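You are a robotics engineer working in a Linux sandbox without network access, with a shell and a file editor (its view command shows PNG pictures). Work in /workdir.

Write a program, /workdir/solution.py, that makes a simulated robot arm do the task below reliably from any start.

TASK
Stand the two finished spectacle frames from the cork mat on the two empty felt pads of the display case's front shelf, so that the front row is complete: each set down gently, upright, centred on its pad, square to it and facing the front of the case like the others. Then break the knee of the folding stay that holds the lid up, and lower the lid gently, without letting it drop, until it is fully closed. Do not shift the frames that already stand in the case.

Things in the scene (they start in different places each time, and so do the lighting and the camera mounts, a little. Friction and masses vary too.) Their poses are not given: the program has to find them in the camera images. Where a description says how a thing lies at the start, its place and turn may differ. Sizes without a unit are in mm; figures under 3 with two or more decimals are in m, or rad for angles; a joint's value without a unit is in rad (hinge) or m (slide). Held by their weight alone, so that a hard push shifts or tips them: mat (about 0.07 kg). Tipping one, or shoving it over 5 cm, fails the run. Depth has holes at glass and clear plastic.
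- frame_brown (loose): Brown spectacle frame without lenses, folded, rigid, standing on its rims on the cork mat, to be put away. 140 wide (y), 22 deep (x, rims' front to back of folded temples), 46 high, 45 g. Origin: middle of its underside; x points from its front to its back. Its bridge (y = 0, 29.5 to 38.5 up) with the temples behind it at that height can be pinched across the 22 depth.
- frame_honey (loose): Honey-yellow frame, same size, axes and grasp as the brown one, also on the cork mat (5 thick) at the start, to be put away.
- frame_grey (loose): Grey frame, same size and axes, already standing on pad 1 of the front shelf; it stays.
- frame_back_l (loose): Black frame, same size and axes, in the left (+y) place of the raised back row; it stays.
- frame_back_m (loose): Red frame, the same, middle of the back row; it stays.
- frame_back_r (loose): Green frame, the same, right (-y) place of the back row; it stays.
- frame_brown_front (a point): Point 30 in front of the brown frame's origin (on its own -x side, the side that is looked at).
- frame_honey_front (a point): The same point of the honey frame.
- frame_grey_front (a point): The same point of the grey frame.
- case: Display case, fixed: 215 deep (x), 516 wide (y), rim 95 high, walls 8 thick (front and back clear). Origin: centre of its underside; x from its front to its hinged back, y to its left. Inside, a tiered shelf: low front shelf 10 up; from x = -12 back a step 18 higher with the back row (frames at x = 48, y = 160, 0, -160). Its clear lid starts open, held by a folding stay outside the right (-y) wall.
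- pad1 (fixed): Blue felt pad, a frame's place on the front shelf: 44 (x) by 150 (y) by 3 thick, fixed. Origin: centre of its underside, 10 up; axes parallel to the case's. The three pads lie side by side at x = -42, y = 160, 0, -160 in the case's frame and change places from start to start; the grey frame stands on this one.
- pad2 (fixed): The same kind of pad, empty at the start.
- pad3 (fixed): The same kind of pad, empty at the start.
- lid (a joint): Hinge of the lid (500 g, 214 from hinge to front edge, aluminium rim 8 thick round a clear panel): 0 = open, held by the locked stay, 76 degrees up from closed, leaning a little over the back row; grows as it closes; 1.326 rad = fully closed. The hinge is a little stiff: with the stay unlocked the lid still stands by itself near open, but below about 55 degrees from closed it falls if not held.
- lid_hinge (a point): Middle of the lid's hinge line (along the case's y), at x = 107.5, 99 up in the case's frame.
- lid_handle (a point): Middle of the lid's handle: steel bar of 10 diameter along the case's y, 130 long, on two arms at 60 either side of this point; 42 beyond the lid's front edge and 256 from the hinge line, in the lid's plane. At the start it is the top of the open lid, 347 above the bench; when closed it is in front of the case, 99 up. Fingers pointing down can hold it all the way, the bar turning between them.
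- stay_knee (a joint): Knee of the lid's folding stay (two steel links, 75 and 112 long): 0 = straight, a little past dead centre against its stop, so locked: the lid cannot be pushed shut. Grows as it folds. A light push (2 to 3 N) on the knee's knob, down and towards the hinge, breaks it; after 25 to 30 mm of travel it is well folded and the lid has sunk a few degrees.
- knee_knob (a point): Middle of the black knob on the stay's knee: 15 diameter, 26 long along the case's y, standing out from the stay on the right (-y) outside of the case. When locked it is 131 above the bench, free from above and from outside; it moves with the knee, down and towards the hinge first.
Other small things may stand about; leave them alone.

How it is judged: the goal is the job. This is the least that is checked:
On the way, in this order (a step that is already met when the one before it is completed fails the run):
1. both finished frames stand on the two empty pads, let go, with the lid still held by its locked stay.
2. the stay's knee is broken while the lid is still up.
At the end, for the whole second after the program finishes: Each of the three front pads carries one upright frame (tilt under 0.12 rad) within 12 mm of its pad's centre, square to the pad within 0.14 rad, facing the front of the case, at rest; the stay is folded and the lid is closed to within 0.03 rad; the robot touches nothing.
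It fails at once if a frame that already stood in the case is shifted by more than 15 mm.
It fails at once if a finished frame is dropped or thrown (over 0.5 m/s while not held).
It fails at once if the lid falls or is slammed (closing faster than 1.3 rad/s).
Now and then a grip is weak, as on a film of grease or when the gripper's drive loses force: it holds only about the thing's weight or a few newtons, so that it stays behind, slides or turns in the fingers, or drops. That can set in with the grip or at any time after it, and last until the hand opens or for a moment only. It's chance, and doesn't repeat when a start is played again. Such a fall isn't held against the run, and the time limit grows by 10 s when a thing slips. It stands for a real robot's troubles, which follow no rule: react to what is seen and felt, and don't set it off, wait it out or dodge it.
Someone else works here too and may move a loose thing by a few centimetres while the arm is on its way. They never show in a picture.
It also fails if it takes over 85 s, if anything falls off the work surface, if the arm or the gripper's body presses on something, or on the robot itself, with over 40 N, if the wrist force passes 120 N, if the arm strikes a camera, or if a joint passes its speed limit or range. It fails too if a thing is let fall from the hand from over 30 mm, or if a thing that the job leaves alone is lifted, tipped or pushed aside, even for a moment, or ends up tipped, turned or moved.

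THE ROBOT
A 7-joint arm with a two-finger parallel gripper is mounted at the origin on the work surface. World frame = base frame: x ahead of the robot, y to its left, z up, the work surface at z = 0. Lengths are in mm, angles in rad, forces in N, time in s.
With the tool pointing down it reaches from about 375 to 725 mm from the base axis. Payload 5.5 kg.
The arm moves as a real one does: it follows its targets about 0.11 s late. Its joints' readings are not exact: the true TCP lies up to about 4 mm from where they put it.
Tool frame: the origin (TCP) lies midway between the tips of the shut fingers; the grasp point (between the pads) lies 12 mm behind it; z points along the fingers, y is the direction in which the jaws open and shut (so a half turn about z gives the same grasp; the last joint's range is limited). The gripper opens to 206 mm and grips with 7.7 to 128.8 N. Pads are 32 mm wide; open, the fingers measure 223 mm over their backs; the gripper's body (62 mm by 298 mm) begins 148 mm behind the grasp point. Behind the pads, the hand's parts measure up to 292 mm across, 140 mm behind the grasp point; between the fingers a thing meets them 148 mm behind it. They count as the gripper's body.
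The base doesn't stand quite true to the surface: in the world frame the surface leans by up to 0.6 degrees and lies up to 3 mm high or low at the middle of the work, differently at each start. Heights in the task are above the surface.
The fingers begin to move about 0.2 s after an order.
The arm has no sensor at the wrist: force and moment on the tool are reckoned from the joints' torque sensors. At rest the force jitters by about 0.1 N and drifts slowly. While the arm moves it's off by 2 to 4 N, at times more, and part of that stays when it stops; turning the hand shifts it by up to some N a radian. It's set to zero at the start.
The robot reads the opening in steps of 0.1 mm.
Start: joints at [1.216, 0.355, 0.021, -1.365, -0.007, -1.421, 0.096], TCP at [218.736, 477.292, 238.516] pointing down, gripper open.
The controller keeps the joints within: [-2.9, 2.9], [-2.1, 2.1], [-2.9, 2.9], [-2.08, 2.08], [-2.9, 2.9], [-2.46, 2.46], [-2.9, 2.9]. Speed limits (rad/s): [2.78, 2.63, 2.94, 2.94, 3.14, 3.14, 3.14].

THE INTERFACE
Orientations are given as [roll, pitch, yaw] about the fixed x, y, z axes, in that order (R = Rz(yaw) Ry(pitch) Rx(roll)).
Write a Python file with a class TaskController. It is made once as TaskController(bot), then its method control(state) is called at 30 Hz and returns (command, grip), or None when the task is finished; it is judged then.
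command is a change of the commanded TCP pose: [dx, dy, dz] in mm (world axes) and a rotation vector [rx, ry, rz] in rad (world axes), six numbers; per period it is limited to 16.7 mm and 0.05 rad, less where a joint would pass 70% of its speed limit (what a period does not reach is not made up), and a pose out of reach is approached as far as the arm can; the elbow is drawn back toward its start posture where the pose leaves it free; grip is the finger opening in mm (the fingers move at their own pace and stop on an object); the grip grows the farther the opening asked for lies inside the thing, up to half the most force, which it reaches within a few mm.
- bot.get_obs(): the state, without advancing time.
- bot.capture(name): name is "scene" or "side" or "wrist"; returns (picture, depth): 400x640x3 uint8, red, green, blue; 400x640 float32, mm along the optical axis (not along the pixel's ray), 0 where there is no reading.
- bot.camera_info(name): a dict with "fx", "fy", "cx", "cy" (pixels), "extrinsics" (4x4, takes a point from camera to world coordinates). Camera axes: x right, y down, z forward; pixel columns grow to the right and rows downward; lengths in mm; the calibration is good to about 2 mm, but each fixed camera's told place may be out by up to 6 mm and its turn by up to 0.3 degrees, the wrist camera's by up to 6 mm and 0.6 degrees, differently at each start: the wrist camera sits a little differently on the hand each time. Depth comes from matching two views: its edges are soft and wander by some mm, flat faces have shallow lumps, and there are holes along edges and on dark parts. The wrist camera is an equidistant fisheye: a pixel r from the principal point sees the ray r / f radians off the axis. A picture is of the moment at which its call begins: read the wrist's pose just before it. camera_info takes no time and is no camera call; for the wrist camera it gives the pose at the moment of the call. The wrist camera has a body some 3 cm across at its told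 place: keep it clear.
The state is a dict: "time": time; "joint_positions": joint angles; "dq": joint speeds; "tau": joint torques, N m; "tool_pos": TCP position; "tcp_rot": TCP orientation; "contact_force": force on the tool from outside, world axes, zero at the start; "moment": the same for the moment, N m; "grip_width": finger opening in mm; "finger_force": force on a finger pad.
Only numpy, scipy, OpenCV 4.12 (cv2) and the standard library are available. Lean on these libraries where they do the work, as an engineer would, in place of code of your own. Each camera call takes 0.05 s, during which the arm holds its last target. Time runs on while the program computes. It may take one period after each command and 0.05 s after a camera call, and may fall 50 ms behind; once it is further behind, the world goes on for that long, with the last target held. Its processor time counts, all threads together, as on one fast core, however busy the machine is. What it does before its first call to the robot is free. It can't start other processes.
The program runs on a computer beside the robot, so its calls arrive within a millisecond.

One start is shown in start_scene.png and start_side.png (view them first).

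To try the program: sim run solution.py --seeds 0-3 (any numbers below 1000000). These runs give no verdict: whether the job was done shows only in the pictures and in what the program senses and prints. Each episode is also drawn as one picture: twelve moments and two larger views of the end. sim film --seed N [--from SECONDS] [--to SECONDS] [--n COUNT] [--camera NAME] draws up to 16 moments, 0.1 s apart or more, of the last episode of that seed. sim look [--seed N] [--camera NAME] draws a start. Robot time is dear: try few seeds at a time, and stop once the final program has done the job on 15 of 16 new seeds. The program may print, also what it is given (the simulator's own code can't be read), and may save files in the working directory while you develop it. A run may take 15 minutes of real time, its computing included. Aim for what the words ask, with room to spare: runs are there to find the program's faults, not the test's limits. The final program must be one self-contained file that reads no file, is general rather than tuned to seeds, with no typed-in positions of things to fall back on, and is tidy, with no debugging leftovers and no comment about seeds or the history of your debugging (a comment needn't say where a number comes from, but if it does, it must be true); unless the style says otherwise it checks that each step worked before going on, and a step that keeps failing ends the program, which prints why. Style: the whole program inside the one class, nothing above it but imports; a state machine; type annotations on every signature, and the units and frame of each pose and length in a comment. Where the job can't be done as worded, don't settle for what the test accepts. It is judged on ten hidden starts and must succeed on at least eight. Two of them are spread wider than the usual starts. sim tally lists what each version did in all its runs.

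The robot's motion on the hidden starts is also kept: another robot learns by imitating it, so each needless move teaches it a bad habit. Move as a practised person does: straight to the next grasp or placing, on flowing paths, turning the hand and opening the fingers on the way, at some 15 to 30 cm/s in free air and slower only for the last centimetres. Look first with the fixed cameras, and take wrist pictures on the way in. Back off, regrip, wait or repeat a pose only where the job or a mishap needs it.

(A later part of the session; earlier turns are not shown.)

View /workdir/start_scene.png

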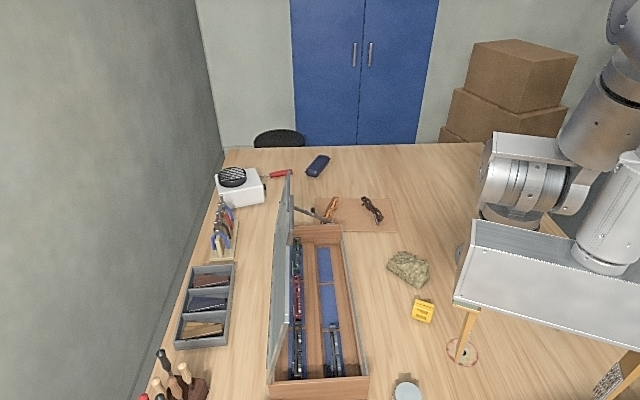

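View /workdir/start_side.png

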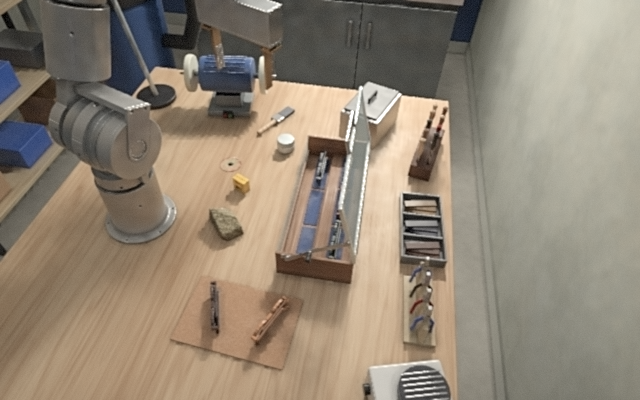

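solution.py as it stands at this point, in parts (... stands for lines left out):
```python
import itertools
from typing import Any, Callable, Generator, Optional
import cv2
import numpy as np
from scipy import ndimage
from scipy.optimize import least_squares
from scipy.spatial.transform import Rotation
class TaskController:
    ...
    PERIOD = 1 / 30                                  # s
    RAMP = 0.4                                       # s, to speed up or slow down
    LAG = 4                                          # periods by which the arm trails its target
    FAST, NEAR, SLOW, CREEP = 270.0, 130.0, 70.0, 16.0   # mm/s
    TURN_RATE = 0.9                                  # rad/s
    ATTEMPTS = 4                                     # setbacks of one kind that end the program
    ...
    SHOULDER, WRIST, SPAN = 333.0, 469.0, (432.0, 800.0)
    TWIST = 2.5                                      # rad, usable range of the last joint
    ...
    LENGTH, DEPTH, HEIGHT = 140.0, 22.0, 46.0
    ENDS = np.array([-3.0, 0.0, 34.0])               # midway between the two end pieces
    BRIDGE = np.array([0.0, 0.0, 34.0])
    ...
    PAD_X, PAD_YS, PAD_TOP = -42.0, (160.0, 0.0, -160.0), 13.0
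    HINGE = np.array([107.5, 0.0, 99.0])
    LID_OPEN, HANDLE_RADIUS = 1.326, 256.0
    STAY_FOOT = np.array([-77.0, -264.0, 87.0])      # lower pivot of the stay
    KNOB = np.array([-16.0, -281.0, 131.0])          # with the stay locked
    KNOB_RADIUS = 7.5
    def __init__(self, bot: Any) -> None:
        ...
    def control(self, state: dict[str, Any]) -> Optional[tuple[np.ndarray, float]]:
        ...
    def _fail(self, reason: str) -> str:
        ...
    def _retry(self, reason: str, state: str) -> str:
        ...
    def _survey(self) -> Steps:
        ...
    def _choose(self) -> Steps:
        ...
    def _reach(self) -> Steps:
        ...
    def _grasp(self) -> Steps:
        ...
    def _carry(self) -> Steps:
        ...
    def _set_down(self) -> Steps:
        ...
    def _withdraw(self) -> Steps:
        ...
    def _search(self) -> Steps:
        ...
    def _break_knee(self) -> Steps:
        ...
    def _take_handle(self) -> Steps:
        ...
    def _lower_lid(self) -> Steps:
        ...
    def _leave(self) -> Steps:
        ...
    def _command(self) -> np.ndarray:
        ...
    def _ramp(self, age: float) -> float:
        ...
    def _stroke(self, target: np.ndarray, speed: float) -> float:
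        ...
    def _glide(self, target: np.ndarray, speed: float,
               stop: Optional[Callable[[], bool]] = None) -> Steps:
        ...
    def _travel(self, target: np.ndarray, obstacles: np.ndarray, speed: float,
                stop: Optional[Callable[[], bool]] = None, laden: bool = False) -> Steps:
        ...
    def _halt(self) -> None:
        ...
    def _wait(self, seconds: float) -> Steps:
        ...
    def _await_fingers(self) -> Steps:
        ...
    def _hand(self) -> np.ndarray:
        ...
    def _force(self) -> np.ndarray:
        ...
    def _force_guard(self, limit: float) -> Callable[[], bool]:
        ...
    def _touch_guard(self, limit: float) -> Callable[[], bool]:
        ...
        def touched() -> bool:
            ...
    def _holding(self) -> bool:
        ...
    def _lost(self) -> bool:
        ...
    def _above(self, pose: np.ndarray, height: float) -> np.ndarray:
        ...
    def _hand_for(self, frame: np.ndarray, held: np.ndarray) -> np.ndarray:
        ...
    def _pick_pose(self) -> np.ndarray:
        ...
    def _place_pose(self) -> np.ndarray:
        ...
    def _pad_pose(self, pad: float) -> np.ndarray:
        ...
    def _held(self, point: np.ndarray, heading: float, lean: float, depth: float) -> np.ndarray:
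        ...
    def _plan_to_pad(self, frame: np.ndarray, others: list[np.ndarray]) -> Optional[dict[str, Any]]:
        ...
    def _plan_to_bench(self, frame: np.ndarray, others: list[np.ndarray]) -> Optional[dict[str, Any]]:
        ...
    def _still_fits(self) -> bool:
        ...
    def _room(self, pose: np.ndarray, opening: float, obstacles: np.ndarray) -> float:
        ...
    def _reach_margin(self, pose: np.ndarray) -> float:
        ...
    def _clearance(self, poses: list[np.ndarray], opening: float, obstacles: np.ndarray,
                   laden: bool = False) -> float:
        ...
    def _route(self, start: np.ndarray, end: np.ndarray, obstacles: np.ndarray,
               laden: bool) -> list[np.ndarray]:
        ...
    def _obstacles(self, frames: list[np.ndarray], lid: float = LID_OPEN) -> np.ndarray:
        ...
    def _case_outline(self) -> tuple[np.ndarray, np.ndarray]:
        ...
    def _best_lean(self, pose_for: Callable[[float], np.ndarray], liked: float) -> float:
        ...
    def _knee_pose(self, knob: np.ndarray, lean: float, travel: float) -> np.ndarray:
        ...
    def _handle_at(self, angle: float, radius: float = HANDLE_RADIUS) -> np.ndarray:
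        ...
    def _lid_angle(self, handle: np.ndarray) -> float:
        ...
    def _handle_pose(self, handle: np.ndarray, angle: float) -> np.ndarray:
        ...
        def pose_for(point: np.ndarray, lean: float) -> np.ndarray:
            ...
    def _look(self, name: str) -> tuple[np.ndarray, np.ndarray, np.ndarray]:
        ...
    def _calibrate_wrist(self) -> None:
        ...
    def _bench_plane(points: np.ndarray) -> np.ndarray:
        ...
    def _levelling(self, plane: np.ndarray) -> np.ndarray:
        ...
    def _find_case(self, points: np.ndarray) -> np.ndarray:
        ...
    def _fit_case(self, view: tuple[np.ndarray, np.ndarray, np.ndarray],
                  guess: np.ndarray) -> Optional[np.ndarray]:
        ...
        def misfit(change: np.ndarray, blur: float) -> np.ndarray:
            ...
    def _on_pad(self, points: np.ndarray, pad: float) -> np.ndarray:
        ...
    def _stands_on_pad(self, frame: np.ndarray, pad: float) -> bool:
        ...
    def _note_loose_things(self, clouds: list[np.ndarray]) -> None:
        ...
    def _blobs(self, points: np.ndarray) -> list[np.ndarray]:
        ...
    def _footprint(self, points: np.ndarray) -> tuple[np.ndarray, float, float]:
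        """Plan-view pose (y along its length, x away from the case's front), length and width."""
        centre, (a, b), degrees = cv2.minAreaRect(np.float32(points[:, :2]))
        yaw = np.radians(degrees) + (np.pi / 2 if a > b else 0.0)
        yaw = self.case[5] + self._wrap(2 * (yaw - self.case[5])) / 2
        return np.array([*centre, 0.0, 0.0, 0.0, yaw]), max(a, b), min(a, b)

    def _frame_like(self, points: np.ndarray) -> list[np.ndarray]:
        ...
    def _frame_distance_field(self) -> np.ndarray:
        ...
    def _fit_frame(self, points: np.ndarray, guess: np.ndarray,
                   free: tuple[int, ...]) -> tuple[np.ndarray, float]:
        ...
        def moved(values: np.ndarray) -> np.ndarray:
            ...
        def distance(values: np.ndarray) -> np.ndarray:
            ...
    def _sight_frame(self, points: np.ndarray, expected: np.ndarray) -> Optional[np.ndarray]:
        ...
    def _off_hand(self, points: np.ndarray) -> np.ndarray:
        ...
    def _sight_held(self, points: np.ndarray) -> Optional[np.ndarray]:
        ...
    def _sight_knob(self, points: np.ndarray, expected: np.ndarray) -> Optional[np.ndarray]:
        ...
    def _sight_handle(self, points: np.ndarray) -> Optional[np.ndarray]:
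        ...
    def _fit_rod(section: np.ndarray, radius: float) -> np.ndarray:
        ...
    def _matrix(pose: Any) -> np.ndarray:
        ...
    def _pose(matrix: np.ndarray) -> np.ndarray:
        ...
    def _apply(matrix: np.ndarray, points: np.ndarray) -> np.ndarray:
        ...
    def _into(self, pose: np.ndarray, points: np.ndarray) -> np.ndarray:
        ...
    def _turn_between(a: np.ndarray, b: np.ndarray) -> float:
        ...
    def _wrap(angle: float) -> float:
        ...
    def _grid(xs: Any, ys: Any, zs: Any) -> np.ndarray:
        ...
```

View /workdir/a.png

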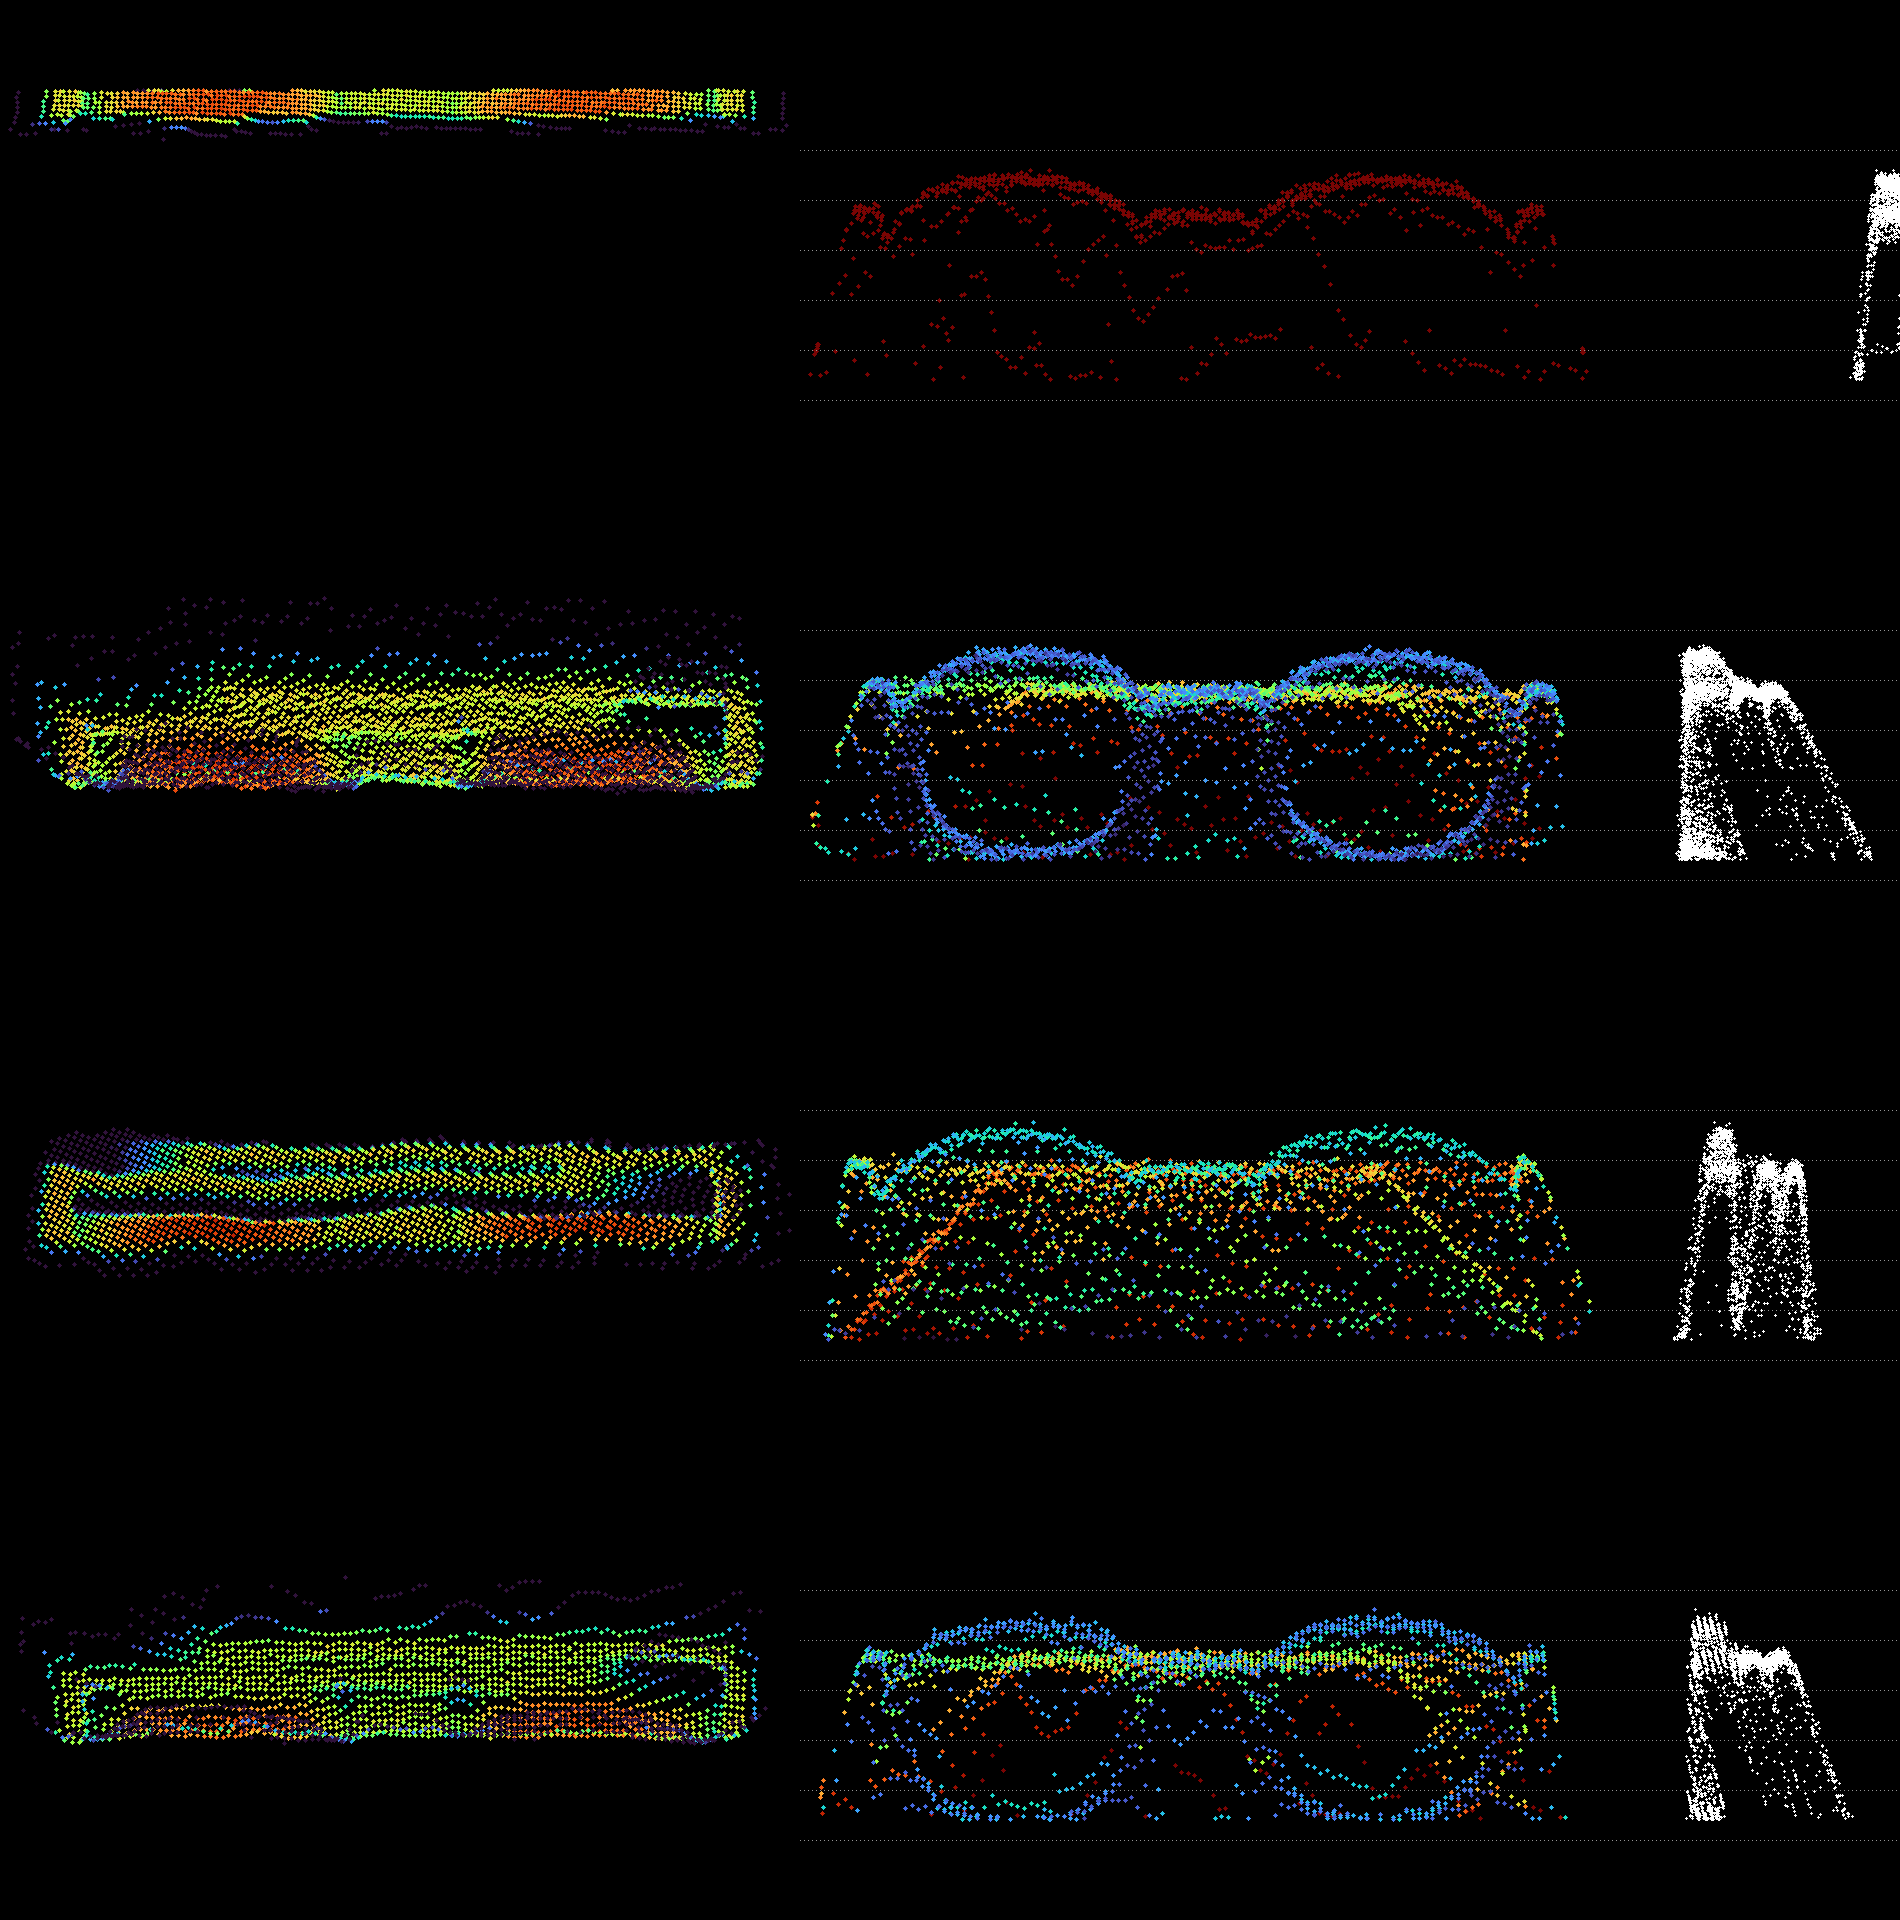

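```bash
cd /workdir; sed -i 's/cv2.minAreaRect(np.float32(points\[:, :2\]))/cv2.minAreaRect(np.ascontiguousarray(points[:, :2], np.float32))/' solution.py; OPENBLAS_NUM_THREADS=1 python3 off.py
```

```text
   fit [586.08 174.12   0.1    0.     0.    -0.01]
   fit [583.22 173.24  -0.12   0.     0.    -0.02]
0 reach 0.18 [584.65 173.68  -0.01   0.     0.    -0.01] [160.0, -160.0] 1923 [-1.64 -4.67  4.45 -0.   -0.    0.  ]
   [array([ 630.08, -213.5 ,    5.  ,    0.  ,    0.  ,   -0.32])] {'frame': array([ 486.1 , -221.16,    5.  ,    0.  ,    0.  ,    0.79]), 'place': array([544.75, 333.22,  12.99,   0.  ,   0.  ,  -0.01]), 'held': array([ -2.46,   0.  , -15.04,   0.  ,   0.16,   0.  ]), 'width': 140.0, 'pad': 160.0}
   fit [505.39 199.28   0.03   0.     0.    -0.05]
   fit [497.53 202.05   0.24   0.     0.    -0.05]
1 reach 0.18 [501.46 200.67   0.14   0.     0.    -0.05] [160.0, 0.0] 1701 [-2.35 -5.32  2.98 -0.    0.   -0.  ]
   [array([ 544.41, -341.6 ,    5.  ,    0.  ,    0.  ,   -0.42])] {'frame': array([ 415.2 , -314.9 ,    5.  ,    0.  ,    0.  ,   -0.84]), 'place': array([468.13, 361.71,  13.14,   0.  ,   0.  ,  -0.05]), 'held': array([ -2.46,   0.  , -15.04,   0.  ,   0.16,   0.  ]), 'width': 140.0, 'pad': 160.0}
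   fit [530.79 125.41  -0.49   0.     0.     0.02]
   fit [533.46 128.89  -0.37   0.     0.     0.01]
2 reach 0.17 [532.12 127.15  -0.43   0.     0.     0.01] [0.0, -160.0] 1884 [-0.38  1.25  0.39 -0.   -0.    0.01]
   [array([ 533.82, -349.21,    5.  ,    0.  ,    0.  ,    0.2 ])] {'frame': array([ 387.28, -292.31,    5.  ,    0.  ,    0.  ,   -0.43]), 'place': array([490.13, 126.63,  12.57,   0.  ,   0.  ,   0.01]), 'held': array([ -1.09,   0.  , -15.11,   0.  ,   0.12,   0.  ]), 'width': 140.0, 'pad': 0.0}
   fit [559.4  147.77   0.46   0.     0.    -0.04]
   fit [558.09 146.6    0.01   0.     0.    -0.05]
3 reach 0.18 [558.75 147.19   0.23   0.     0.    -0.05] [0.0, -160.0] 1869 [-0.61 -1.39  7.04  0.    0.   -0.  ]
   [array([ 510.93, -354.65,    5.  ,    0.  ,    0.  ,   -0.35])] {'frame': array([ 372.33, -344.63,    5.  ,    0.  ,    0.  ,    0.13]), 'place': array([516.79, 149.1 ,  13.23,   0.  ,   0.  ,  -0.05]), 'held': array([ -2.46,   0.  , -15.04,   0.  ,   0.16,   0.  ]), 'width': 140.0, 'pad': 0.0}
   fit [600.11 102.23  -0.48   0.     0.    -0.04]
   fit [601.04 102.08   0.25   0.     0.    -0.04]
4 reach 0.19 [600.58 102.16  -0.11   0.     0.    -0.04] [160.0, -160.0] 1950 [ 3.54 -3.55  4.54 -0.   -0.    0.  ]
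   [array([ 513.66, -397.13,    5.  ,    0.  ,    0.  ,   -0.07])] {'frame': array([ 366.52, -374.92,    5.  ,    0.  ,    0.  ,   -0.36]), 'place': array([564.31, 262.56,  12.89,   0.  ,   0.  ,  -0.04]), 'held': array([ -2.46,   0.  , -15.04,   0.  ,   0.16,   0.  ]), 'width': 140.0, 'pad': 160.0}
   fit [565.6  103.87  -0.19   0.     0.    -0.03]
   fit [569.15 106.19   0.07   0.     0.    -0.03]
5 reach 0.18 [567.38 105.03  -0.06   0.     0.    -0.03] [160.0, -160.0] 1816 [-2.38  3.44  3.21 -0.    0.   -0.01]
   [array([ 544.76, -339.98,    5.  ,    0.  ,    0.  ,    0.36])] {'frame': array([ 378.28, -335.98,    5.  ,    0.  ,    0.  ,   -0.15]), 'place': array([530.34, 265.26,  12.94,   0.  ,   0.  ,  -0.03]), 'held': array([ -2.46,   0.  , -15.04,   0.  ,   0.16,   0.  ]), 'width': 140.0, 'pad': 160.0}
   fit [533.99 122.15   0.7    0.     0.    -0.02]
   fit [536.2  119.89  -0.16   0.     0.    -0.02]
6 reach 0.19 [535.09 121.02   0.27   0.     0.    -0.02] [160.0, -160.0] 1849 [-2.11 -2.33  8.4  -0.   -0.    0.  ]
   [array([ 579.6 , -379.95,    5.  ,    0.  ,    0.  ,   -0.27])] {'frame': array([ 406.87, -340.18,    5.  ,    0.  ,    0.  ,    0.46]), 'place': array([495.92, 280.74,  13.27,   0.  ,   0.  ,  -0.02]), 'held': array([ -2.46,   0.  , -15.04,   0.  ,   0.16,   0.  ]), 'width': 140.0, 'pad': 160.0}
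   fit [541.02 107.99  -1.49   0.     0.    -0.06]
   fit [541.4  109.99   0.76   0.     0.    -0.07]
7 reach 0.18 [541.21 108.99  -0.37   0.     0.    -0.07] [160.0, -160.0] 1817 [ 1.2  -1.22  5.01 -0.   -0.    0.01]
   [array([ 467.51, -321.5 ,    5.  ,    0.  ,    0.  ,   -0.34])] {'frame': array([ 356.1 , -343.19,    5.  ,    0.  ,    0.  ,   -0.33]), 'place': array([509.99, 270.45,  12.63,   0.  ,   0.  ,  -0.07]), 'held': array([ -2.46,   0.  , -15.04,   0.  ,   0.16,   0.  ]), 'width': 140.0, 'pad': 160.0}
case [585.85 173.42 -11.29   0.     0.    -0.02] 0.003 0.008
    None 0.001
       (array([ 483.05, -220.44,   -8.7 ,    0.  ,    0.  ,    0.74]), 0.8780487804878049)
       (array([ 484.64, -219.64,   -2.95,    0.  ,    0.  ,   -2.41]), 0.5818815331010453)
    [ 483.05 -220.44   -8.7     0.      0.      0.74] 0.013
       (array([543.98, 172.88,   1.41,   0.  ,   0.  ,   0.02]), 0.9129287598944591)
       (array([544.54, 172.12,   6.2 ,   0.  ,   0.  ,   3.14]), 0.3641160949868074)
    [543.98 172.88   1.41   0.     0.     0.02] 0.014
   knob [  -9.01 -281.24  128.28]
mat [588.36 178.29  -9.36   0.     0.    -0.02] 0.003 0.007
       (array([ 630.69, -209.15,   -6.19,    0.  ,    0.  ,   -0.29]), 0.8690807799442897)
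       (array([ 633.74, -206.46,   -0.43,    0.  ,    0.  ,    2.81]), 0.49303621169916434)
    [ 630.69 -209.15   -6.19    0.      0.     -0.29] 0.013
       (array([ 485.44, -215.73,   -5.91,    0.  ,    0.  ,    0.74]), 0.85)
       (array([ 484.98, -212.56,   -0.36,    0.  ,    0.  ,   -2.43]), 0.45625)
    [ 485.44 -215.73   -5.91    0.      0.      0.74] 0.012
       (array([546.67, 177.43,   5.72,   0.  ,   0.  ,   0.02]), 0.8337874659400545)
       (array([549.7 , 178.29,  10.8 ,   0.  ,   0.  ,   3.11]), 0.41689373297002724)
    [546.67 177.43   5.72   0.     0.     0.02] 0.013
   knob [ -12.29 -284.58  130.05]
over [589.28 178.67  -8.42   0.     0.    -0.02] 0.003 0.006
       (array([ 631.3 , -209.75,   -4.83,    0.  ,    0.  ,   -0.29]), 0.8856548856548857)
       (array([ 631.04, -212.15,    0.85,    0.  ,    0.  ,    2.79]), 0.4656964656964657)
    [ 631.3  -209.75   -4.83    0.      0.     -0.29] 0.016
       (array([ 485.09, -216.15,   -4.18,    0.  ,    0.  ,    0.75]), 0.8833333333333333)
       (array([ 485.46, -212.83,    1.03,    0.  ,    0.  ,   -2.45]), 0.45208333333333334)
    [ 485.09 -216.15   -4.18    0.      0.      0.75] 0.014
    None 0.001
   knob [ -10.82 -286.48  130.45]
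low [589.28 178.07  -8.18   0.     0.    -0.02] 0.002 0.007
       (array([ 631.57, -210.33,   -4.73,    0.  ,    0.  ,   -0.29]), 0.8812877263581489)
       (array([ 631.46, -212.88,    0.29,    0.  ,    0.  ,    2.79]), 0.4567404426559356)
    [ 631.57 -210.33   -4.73    0.      0.     -0.29] 0.017
       (array([ 484.96, -217.02,   -3.9 ,    0.  ,    0.  ,    0.74]), 0.9203539823008849)
       (array([ 487.24, -216.6 ,    1.11,    0.  ,    0.  ,   -2.44]), 0.38716814159292035)
    [ 484.96 -217.02   -3.9     0.      0.      0.74] 0.015
    None 0.001
   knob [ -10.83 -286.58  130.36]
honey None 0.002 0.001
       (array([ 632.4 , -209.91,   -4.73,    0.  ,    0.  ,   -0.28]), 0.844059405940594)
       (array([ 635.17, -209.84,    0.52,    0.  ,    0.  ,    2.8 ]), 0.4876237623762376)
    [ 632.4  -209.91   -4.73    0.      0.     -0.28] 0.012
    None 0.001
    None 0.001
pad [586.68 174.48 -10.71   0.     0.    -0.02] 0.002 0.007
       (array([ 629.47, -212.71,   -7.3 ,    0.  ,    0.  ,   -0.29]), 0.9138888888888889)
       (array([ 632.07, -213.66,   -0.92,    0.  ,    0.  ,    2.84]), 0.5222222222222223)
    [ 629.47 -212.71   -7.3     0.      0.     -0.29] 0.012
    None 0.001
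    None 0.002
   knob [ -11.77 -282.97  130.21]
```

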